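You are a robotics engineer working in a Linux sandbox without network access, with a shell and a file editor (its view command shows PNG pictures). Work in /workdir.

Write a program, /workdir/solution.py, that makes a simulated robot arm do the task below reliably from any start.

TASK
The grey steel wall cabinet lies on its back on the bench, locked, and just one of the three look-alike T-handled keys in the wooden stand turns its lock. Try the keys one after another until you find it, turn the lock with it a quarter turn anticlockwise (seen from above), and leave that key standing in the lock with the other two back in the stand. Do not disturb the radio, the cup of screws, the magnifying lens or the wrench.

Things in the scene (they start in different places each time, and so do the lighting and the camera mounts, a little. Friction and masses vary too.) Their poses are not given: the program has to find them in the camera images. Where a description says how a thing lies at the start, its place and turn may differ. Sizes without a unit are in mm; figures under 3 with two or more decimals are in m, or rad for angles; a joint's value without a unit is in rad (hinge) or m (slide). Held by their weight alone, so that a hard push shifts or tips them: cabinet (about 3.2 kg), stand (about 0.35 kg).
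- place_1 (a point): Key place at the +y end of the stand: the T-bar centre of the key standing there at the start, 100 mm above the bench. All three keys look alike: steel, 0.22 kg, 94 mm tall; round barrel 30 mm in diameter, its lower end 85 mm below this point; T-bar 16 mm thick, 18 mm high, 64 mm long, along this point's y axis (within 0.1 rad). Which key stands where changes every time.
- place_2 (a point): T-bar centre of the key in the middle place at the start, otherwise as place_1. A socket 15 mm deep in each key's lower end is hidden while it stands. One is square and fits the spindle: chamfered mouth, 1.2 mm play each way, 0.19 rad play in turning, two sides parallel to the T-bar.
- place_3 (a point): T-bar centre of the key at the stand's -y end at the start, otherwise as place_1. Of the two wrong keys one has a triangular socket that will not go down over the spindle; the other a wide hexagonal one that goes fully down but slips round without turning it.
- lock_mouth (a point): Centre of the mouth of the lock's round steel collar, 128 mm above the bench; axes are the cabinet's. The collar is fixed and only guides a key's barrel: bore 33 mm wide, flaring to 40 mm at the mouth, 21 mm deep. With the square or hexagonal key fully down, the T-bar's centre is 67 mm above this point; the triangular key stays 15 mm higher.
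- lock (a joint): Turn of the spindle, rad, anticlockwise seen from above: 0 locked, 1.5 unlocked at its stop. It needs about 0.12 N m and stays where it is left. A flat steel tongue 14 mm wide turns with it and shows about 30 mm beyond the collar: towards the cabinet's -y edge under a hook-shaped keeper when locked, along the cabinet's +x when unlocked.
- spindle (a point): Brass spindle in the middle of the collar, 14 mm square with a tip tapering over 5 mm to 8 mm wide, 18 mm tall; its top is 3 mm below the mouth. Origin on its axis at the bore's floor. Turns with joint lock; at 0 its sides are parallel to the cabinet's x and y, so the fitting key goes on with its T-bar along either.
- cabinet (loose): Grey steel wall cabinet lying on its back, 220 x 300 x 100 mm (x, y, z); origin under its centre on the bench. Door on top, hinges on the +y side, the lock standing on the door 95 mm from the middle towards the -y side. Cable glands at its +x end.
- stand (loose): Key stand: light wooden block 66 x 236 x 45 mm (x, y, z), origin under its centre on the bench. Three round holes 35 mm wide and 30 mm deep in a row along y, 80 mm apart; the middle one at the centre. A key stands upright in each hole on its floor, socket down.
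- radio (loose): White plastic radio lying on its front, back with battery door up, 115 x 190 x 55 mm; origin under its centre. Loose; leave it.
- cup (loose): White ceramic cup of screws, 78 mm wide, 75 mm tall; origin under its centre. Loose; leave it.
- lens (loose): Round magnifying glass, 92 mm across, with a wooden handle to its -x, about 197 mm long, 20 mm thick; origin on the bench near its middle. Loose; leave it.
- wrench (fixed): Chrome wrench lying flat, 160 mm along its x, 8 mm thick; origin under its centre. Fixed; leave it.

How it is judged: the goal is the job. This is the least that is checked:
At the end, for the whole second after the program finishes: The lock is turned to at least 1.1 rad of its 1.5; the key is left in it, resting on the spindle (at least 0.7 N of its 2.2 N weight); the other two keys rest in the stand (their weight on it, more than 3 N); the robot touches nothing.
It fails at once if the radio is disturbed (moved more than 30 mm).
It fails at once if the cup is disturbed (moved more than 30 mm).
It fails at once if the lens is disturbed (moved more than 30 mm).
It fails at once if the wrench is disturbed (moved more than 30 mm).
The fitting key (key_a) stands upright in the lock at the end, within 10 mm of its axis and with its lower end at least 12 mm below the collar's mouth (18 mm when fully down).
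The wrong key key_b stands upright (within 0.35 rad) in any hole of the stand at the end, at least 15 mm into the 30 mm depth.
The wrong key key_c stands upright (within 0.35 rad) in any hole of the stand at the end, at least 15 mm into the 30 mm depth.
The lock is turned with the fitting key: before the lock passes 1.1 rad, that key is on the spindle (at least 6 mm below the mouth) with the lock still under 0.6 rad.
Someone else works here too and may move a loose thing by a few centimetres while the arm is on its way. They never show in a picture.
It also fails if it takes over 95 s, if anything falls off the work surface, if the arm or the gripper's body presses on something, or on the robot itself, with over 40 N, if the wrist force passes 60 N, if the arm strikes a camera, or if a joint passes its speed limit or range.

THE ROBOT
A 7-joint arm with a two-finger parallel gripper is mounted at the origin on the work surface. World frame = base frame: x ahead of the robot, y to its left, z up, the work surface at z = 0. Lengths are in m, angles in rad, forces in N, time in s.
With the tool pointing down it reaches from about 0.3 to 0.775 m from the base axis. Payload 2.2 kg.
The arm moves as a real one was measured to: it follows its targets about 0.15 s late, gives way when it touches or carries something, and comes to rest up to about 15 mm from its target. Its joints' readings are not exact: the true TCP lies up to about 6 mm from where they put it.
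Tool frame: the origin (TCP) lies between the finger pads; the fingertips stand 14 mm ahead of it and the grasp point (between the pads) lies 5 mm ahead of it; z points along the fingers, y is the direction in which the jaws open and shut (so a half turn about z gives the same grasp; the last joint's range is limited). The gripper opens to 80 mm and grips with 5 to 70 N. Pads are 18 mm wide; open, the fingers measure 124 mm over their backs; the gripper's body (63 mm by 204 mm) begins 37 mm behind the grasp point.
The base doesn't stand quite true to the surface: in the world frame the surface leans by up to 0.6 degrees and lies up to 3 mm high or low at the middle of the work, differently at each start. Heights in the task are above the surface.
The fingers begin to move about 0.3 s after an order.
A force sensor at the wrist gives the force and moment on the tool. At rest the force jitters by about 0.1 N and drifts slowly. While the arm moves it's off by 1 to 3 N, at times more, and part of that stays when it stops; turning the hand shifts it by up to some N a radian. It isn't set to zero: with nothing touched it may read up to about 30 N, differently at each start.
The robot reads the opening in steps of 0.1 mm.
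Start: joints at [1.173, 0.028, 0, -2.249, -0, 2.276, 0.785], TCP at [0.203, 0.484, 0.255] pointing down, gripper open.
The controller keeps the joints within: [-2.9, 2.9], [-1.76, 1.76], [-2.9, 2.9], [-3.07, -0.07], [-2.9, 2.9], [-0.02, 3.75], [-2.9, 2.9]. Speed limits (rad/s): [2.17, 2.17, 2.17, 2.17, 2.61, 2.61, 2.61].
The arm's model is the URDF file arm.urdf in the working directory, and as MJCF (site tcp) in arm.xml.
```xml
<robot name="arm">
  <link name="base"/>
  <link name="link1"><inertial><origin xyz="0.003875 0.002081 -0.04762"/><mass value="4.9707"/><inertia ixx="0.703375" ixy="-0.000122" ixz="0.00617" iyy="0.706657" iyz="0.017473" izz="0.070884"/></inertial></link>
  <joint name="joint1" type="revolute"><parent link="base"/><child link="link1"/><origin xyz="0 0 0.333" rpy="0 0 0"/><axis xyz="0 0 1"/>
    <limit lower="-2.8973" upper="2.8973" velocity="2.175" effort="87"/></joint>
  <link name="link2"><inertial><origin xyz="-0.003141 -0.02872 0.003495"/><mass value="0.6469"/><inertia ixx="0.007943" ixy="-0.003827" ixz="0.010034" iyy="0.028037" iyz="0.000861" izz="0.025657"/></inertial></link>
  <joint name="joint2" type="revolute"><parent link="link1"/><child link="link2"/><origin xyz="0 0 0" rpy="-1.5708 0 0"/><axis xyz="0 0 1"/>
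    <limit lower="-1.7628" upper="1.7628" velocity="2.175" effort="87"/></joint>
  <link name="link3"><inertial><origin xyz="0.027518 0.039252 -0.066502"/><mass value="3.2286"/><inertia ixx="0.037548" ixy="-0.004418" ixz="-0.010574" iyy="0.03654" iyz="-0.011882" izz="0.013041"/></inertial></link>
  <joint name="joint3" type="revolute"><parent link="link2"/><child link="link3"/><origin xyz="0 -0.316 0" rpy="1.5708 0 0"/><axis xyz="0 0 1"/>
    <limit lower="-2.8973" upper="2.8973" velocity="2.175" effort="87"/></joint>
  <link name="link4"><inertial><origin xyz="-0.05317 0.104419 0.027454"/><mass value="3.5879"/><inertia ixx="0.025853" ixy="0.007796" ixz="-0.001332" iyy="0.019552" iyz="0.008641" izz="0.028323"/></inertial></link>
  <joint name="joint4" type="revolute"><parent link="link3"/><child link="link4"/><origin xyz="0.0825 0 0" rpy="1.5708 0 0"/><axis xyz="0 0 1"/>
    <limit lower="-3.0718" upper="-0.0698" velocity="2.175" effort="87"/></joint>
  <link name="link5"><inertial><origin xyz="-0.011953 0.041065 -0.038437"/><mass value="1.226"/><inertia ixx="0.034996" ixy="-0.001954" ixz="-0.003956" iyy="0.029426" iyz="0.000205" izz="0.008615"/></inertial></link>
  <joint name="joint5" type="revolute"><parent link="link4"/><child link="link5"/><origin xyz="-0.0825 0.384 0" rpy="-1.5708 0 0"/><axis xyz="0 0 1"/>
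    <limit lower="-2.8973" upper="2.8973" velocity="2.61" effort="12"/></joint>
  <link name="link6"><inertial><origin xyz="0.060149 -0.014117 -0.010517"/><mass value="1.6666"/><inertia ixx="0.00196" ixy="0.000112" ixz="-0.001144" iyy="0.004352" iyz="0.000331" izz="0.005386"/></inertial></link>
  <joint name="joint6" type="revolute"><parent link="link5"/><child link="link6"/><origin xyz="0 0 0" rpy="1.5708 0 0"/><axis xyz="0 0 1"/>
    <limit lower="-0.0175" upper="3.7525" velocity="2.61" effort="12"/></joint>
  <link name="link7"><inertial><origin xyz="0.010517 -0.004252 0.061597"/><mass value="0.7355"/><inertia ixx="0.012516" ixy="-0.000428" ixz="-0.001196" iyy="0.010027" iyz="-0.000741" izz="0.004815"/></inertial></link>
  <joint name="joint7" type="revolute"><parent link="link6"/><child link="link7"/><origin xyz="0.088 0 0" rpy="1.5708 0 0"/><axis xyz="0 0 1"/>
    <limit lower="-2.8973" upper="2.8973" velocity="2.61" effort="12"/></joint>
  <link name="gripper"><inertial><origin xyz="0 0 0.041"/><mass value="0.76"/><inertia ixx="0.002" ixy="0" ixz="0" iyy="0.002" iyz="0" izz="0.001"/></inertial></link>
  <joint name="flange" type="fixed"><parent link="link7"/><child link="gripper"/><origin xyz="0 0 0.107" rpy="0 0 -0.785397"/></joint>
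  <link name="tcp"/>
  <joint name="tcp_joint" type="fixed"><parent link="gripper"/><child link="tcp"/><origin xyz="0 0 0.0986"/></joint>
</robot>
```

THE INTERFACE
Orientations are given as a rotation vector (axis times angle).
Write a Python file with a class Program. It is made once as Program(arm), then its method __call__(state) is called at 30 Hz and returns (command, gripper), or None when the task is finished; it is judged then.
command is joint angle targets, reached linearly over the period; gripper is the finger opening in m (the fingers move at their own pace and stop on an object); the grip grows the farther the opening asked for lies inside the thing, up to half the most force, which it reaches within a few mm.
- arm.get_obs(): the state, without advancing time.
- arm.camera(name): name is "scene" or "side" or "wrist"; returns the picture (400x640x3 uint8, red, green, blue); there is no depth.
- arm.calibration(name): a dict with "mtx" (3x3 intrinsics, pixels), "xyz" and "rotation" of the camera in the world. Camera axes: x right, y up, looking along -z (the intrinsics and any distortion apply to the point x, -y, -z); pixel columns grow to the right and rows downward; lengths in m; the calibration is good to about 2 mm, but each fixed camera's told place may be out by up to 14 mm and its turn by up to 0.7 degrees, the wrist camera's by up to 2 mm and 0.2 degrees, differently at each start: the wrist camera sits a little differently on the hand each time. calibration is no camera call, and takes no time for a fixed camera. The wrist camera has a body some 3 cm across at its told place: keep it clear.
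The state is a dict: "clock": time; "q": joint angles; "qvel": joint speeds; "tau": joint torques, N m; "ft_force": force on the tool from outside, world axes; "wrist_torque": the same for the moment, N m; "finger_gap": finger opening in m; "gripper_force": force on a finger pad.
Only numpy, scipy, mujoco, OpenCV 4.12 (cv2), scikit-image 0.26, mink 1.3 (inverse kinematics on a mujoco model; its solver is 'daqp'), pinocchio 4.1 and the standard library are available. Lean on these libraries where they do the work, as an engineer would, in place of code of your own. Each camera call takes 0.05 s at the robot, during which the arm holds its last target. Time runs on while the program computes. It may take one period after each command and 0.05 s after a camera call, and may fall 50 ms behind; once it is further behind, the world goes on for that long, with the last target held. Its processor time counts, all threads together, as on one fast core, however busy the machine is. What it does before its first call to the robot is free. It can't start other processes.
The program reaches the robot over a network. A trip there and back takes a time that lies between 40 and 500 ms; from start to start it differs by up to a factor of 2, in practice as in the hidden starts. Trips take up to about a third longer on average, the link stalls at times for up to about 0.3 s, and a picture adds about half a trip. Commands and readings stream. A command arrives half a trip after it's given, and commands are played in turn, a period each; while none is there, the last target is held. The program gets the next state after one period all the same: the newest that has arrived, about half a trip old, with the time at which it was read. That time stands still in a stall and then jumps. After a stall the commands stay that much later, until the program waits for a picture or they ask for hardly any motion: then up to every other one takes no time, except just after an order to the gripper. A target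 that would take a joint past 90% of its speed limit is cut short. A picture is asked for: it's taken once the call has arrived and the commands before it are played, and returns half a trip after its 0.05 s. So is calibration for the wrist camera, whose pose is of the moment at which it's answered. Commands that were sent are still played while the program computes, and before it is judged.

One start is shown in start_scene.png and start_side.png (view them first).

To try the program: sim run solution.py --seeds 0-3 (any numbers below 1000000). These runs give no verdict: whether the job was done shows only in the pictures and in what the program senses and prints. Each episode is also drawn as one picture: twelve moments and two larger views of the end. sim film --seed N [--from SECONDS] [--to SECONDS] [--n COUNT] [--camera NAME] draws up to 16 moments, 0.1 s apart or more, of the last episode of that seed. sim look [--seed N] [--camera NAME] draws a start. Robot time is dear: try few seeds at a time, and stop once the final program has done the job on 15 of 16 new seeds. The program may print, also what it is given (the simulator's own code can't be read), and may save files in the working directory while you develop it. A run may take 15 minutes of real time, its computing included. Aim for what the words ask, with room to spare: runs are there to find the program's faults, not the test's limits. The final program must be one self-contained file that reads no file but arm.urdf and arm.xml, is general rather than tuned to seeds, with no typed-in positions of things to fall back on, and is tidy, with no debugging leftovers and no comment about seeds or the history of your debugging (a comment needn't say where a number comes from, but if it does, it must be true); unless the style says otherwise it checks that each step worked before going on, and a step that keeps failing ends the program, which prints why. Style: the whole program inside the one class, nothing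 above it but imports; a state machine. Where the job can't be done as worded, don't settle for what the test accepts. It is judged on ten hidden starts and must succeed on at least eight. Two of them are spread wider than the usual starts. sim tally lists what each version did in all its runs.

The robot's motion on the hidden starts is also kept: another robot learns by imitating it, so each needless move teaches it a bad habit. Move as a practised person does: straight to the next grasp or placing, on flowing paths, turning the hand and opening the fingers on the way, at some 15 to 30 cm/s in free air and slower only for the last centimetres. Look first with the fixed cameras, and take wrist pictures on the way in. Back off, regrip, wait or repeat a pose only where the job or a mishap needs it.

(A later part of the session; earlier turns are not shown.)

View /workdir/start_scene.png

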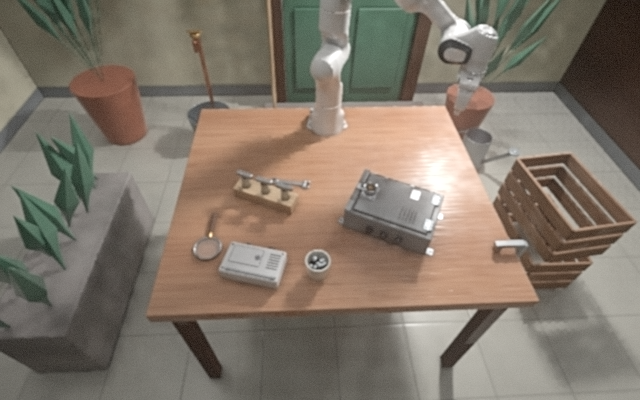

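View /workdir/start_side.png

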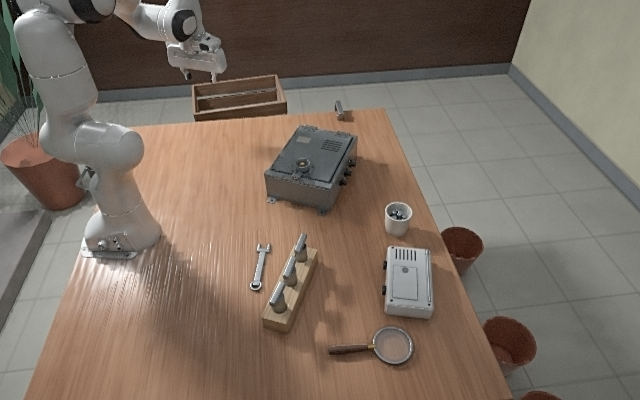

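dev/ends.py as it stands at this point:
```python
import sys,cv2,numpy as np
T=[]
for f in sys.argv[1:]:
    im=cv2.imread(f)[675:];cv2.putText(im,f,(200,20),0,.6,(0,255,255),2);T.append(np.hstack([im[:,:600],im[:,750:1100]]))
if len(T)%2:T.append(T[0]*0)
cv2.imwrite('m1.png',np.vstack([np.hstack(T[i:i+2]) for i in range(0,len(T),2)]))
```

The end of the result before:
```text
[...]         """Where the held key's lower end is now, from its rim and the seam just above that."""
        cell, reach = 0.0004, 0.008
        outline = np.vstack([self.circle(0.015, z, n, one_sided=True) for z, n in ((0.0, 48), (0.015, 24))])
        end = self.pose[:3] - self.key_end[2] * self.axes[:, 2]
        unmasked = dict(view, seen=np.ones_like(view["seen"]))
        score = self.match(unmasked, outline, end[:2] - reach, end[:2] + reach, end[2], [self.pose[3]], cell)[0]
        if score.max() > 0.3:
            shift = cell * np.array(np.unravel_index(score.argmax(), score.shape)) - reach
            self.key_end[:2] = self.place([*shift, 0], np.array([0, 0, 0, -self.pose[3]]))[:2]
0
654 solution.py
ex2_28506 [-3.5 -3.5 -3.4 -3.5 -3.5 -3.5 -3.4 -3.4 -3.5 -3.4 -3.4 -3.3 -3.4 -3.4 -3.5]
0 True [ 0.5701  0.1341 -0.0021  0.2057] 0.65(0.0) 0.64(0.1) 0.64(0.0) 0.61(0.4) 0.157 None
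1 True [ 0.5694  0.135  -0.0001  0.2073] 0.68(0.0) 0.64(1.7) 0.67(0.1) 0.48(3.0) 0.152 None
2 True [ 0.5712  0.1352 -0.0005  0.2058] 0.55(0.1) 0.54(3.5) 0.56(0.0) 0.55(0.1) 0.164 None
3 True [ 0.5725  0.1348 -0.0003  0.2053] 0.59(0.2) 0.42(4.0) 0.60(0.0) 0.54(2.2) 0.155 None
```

```bash
cd /workdir; md5sum solution.py; sim run solution.py --seeds 200-205 | tee dev/b2.txt | grep -v -e drawn -e printed; python dev/ends.py $(grep -o '/workdir/pics/film.*png' dev/b2.txt)
```

View /workdir/m1.png

```text
3f982bda0c3f8863eb7e23530450cfcd  solution.py
seed 200: ran (36.02 s, 0.67 s of it while the program computed)
  peaks (forces smoothed over 0.04 s; joint_speed as a share of its limit): {'wrist_N': 9.99, 'joint_speed': 0.41}
    key 1 stays 13 mm high
    key 2 does not turn the lock
    key 3 turned the lock to its stop
seed 201: ran (25.87 s, 0.51 s of it while the program computed)
  peaks (forces smoothed over 0.04 s; joint_speed as a share of its limit): {'wrist_N': 6.8, 'joint_speed': 0.41}
    key 1 does not turn the lock
    key 2 turned the lock to its stop
seed 202: ran (35.78 s, 0.67 s of it while the program computed)
  peaks (forces smoothed over 0.04 s; joint_speed as a share of its limit): {'wrist_N': 11.47, 'joint_speed': 0.41}
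    key 1 does not turn the lock
    key 2 stays 14 mm high
    key 3 turned the lock to its stop
seed 203: ran (15.8 s, 0.38 s of it while the program computed)
  peaks (forces smoothed over 0.04 s; joint_speed as a share of its limit): {'wrist_N': 4.25, 'joint_speed': 0.41}
    key 1 turned the lock to its stop
seed 204: ran (15.39 s, 0.44 s of it while the program computed)
  peaks (forces smoothed over 0.04 s; joint_speed as a share of its limit): {'wrist_N': 4.44, 'joint_speed': 0.41}
    key 1 turned the lock to its stop
seed 205: ran (28.81 s, 0.78 s of it while the program computed)
  peaks (forces smoothed over 0.04 s; joint_speed as a share of its limit): {'wrist_N': 12.61, 'joint_speed': 0.41}; upsets: ['cabinet was moved 21 mm at 9.5 s']
    trying again: the cabinet has moved and the key missed the collar
    key 1 stays 13 mm high
    key 2 turned the lock to its stop
6 run
```

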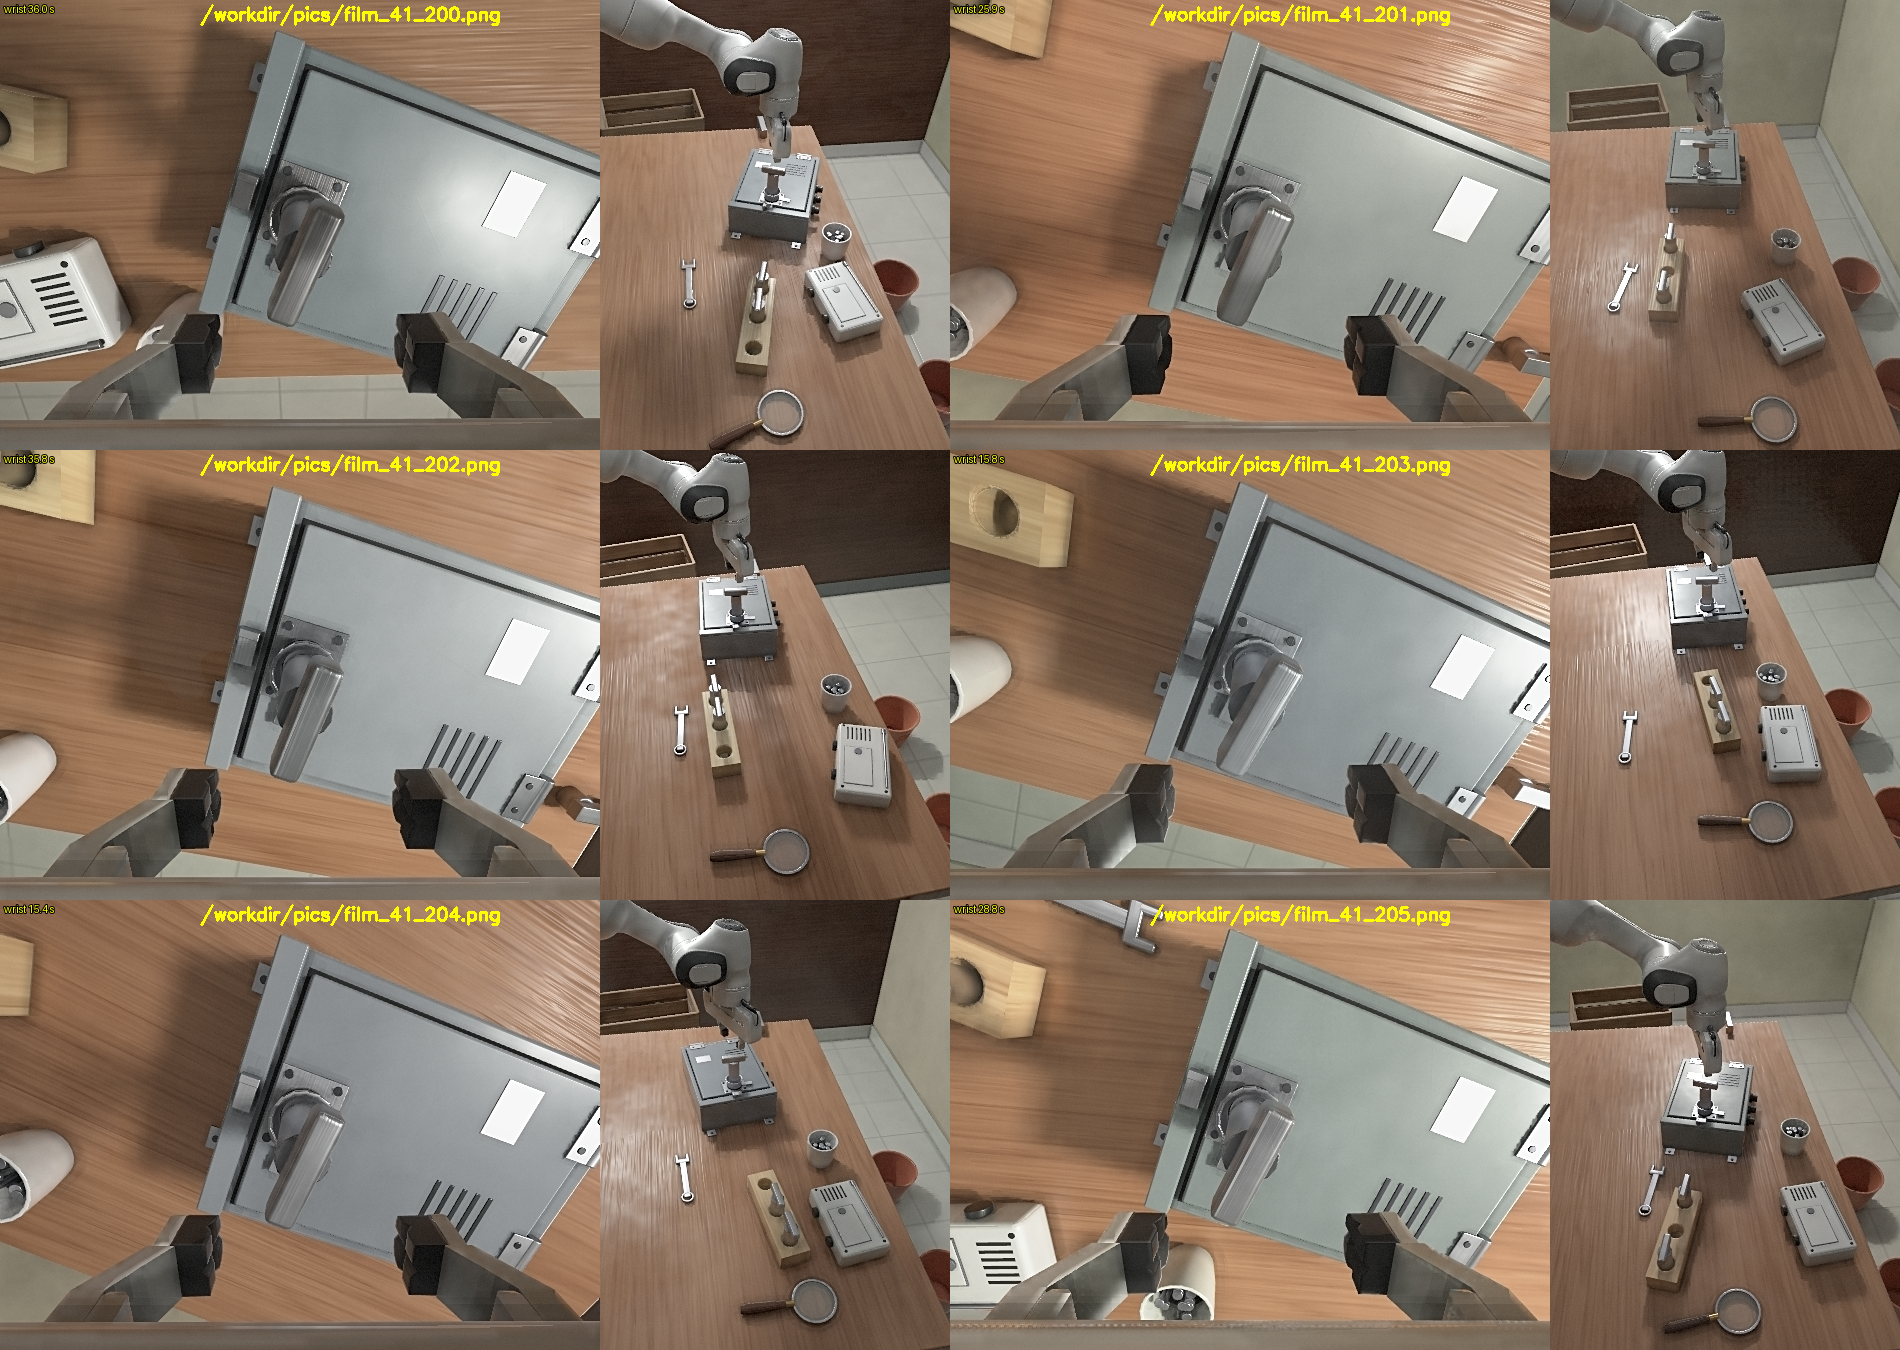

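```bash
cd /workdir; sim run solution.py --seeds 206-210 | tee dev/b3.txt | grep -v -e drawn -e printed; python dev/ends.py $(grep -o '/workdir/pics/film.*png' dev/b3.txt)
```

View /workdir/m1.png

```text
seed 206: ran (14.27 s, 0.49 s of it while the program computed)
  peaks (forces smoothed over 0.04 s; joint_speed as a share of its limit): {'wrist_N': 6.15, 'joint_speed': 0.41}
    key 1 turned the lock to its stop
seed 207: ran (36.78 s, 0.84 s of it while the program computed)
  peaks (forces smoothed over 0.04 s; joint_speed as a share of its limit): {'wrist_N': 10.63, 'joint_speed': 0.63}; upsets: ['cabinet was moved 16 mm at 1.6 s']
    key 1 does not turn the lock
    key 2 stays 12 mm high
    key 3 turned the lock to its stop
seed 208: ran (36.63 s, 0.85 s of it while the program computed)
  peaks (forces smoothed over 0.04 s; joint_speed as a share of its limit): {'wrist_N': 10.48, 'joint_speed': 0.64}
    key 1 does not turn the lock
    key 2 stays 13 mm high
    key 3 turned the lock to its stop
seed 209: ran (14.67 s, 0.47 s of it while the program computed)
  peaks (forces smoothed over 0.04 s; joint_speed as a share of its limit): {'wrist_N': 4.53, 'joint_speed': 0.41}
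    key 1 turned the lock to its stop
seed 210: ran (37.45 s, 0.73 s of it while the program computed)
  peaks (forces smoothed over 0.04 s; joint_speed as a share of its limit): {'wrist_N': 11.61, 'joint_speed': 0.65}
    key 1 does not turn the lock
    key 2 stays 13 mm high
    key 3 turned the lock to its stop
5 run
```

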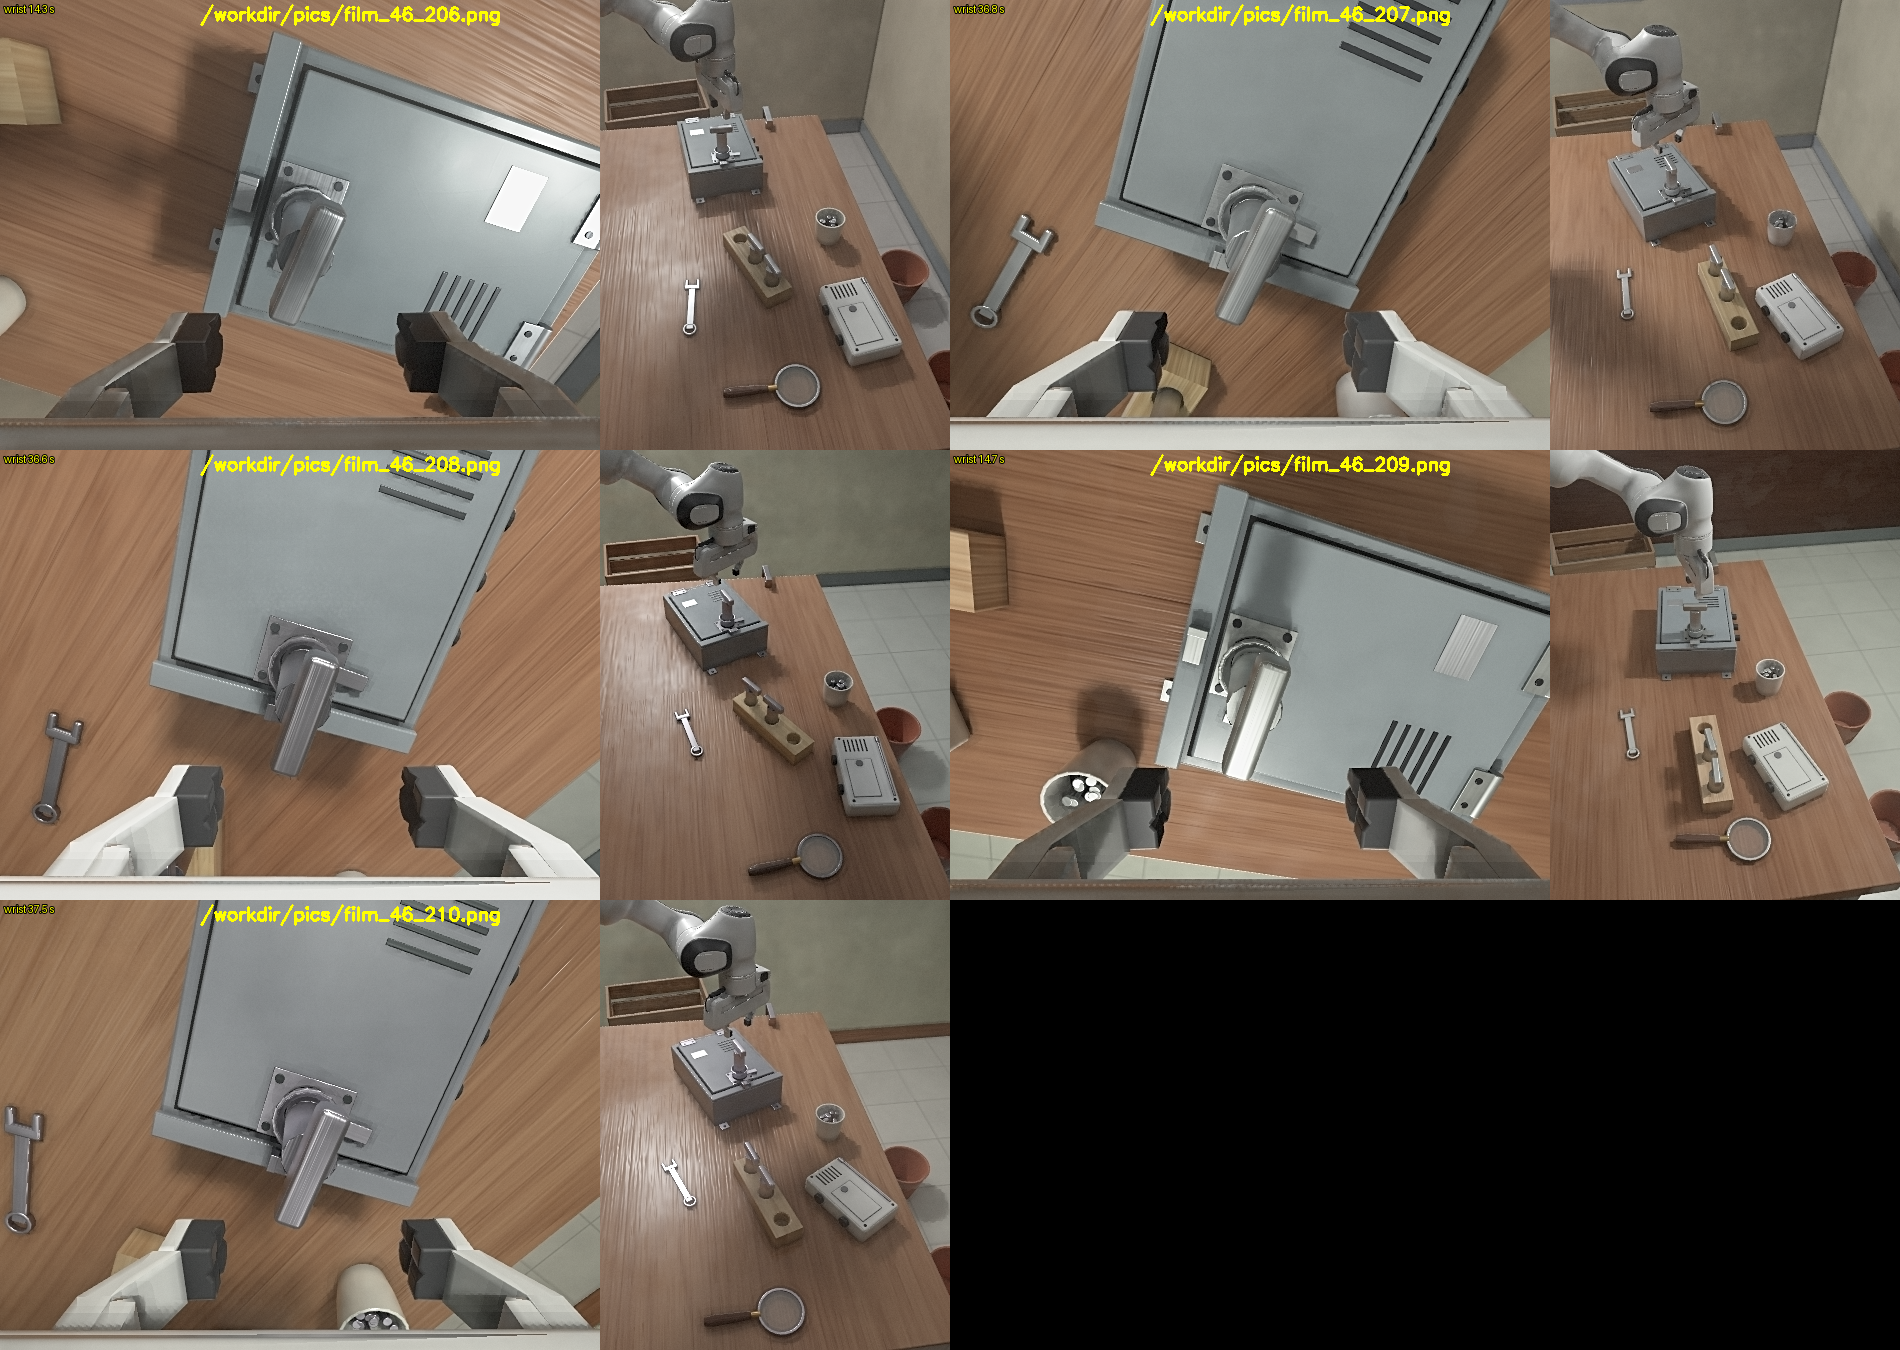

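```bash
cd /workdir; md5sum solution.py; sim run solution.py --seeds 211-215 | tee dev/b4.txt | grep -v -e drawn -e printed; python dev/ends.py $(grep -o '/workdir/pics/film.*png' dev/b4.txt)
```

```text
3f982bda0c3f8863eb7e23530450cfcd  solution.py
seed 211: ran (24.64 s, 0.55 s of it while the program computed)
  peaks (forces smoothed over 0.04 s; joint_speed as a share of its limit): {'wrist_N': 5.33, 'joint_speed': 0.41}
    key 1 does not turn the lock
    key 2 turned the lock to its stop
seed 212: ran (35.28 s, 0.78 s of it while the program computed)
  peaks (forces smoothed over 0.04 s; joint_speed as a share of its limit): {'wrist_N': 10.34, 'joint_speed': 0.41}
    key 1 does not turn the lock
    key 2 stays 14 mm high
    key 3 turned the lock to its stop
seed 213: ran (35.34 s, 0.74 s of it while the program computed)
  peaks (forces smoothed over 0.04 s; joint_speed as a share of its limit): {'wrist_N': 9.8, 'joint_speed': 0.41}
    key 1 does not turn the lock
    key 2 stays 13 mm high
    key 3 turned the lock to its stop
seed 214: ran (25.35 s, 0.56 s of it while the program computed)
  peaks (forces smoothed over 0.04 s; joint_speed as a share of its limit): {'wrist_N': 6.57, 'joint_speed': 0.56}; upsets: ['cabinet was moved 24 mm at 7.6 s']
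    key 1 does not turn the lock
    key 2 turned the lock to its stop
seed 215: ran (26.12 s, 0.58 s of it while the program computed)
  peaks (forces smoothed over 0.04 s; joint_speed as a share of its limit): {'wrist_N': 5.25, 'joint_speed': 0.62}; upsets: ['cabinet was moved 25 mm at 7.5 s']
    key 1 does not turn the lock
    key 2 turned the lock to its stop
5 run
```

View /workdir/m1.png

```bash
cd /workdir; sim tally | tail -40; md5sum solution.py
```

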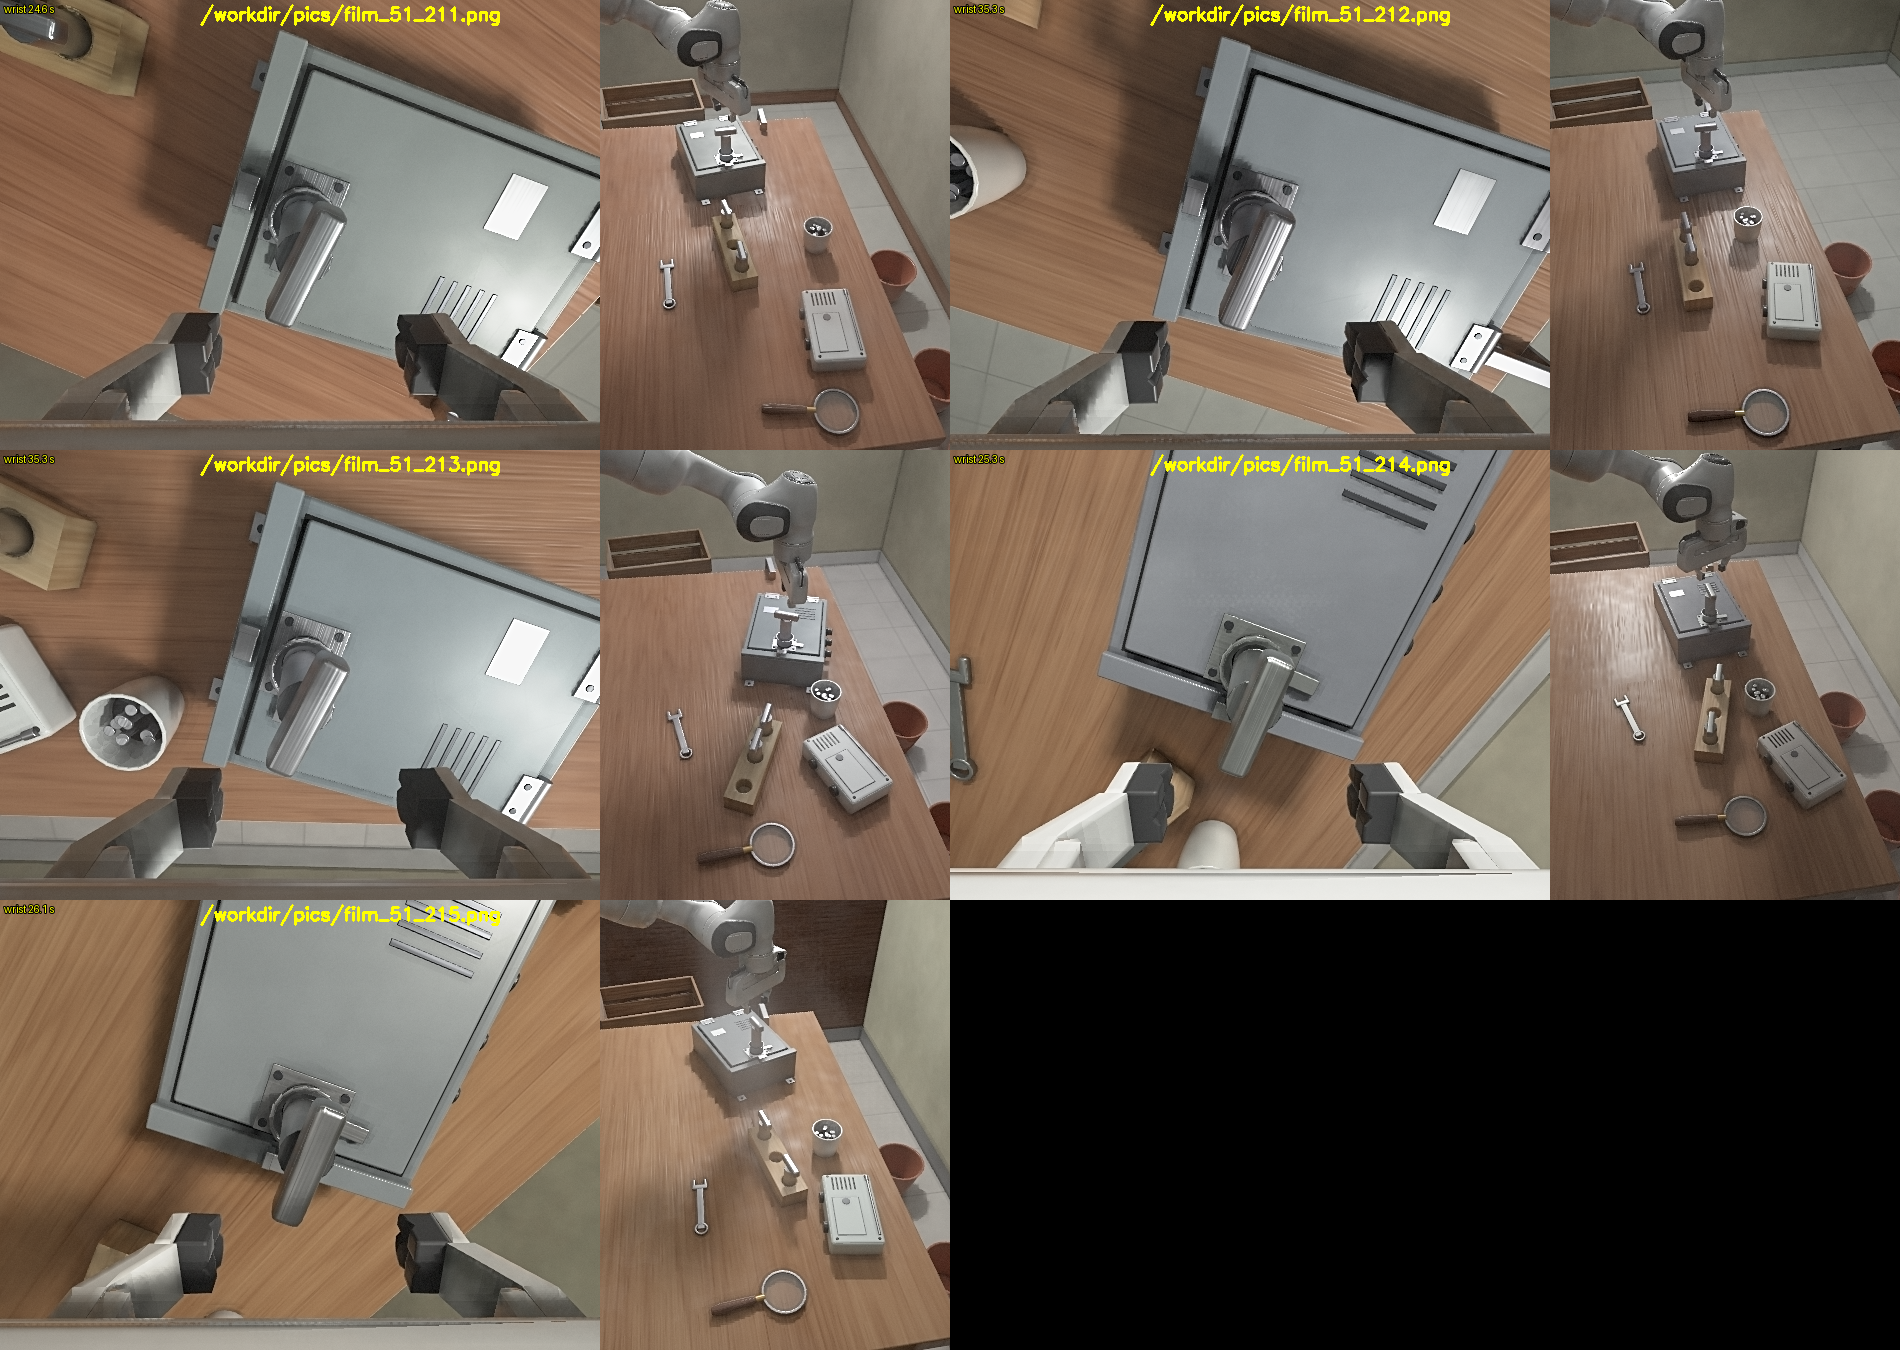

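```text
versions 1-2: 14 runs
version 3, dev/ex1.py: 2 runs, on seeds 0-1; peak wrist force 2 N, highest fall 0 mm
version 4, dev/ex2.py: 2 runs, on seeds 3,7; peak wrist force 5 N, highest fall 0 mm
version 5, dev/logged.py: 3 runs, on seeds 0-2; peak wrist force 14 N, highest fall 3 mm
version 6, dev/logged.py: 3 runs, on seeds 2-4; peak wrist force 9 N, highest fall 0 mm
version 7, dev/ex3.py: 2 runs, on seeds 7,9; peak wrist force 6 N, highest fall 0 mm
version 8, dev/fault.py: 1 runs, on seeds 3; peak wrist force 18 N, highest fall 0 mm
version 9, dev/fault.py: 1 runs, on seeds 2; peak wrist force 13 N, highest fall 0 mm
version 10, solution.py: 4 runs, on seeds 100-103; peak wrist force 12 N, highest fall 0 mm
version 11, dev/fault.py: 1 runs, on seeds 4; peak wrist force 12 N, highest fall 0 mm
version 12, dev/logged.py: 1 runs, on seeds 102; peak wrist force 12 N, highest fall 0 mm
version 13, dev/fault.py: 1 runs, on seeds 3; peak wrist force 7 N, highest fall 0 mm
version 14, solution.py as it stands: 16 runs, on seeds 200-215; peak wrist force 13 N, highest fall 0 mm
3f982bda0c3f8863eb7e23530450cfcd  solution.py
```

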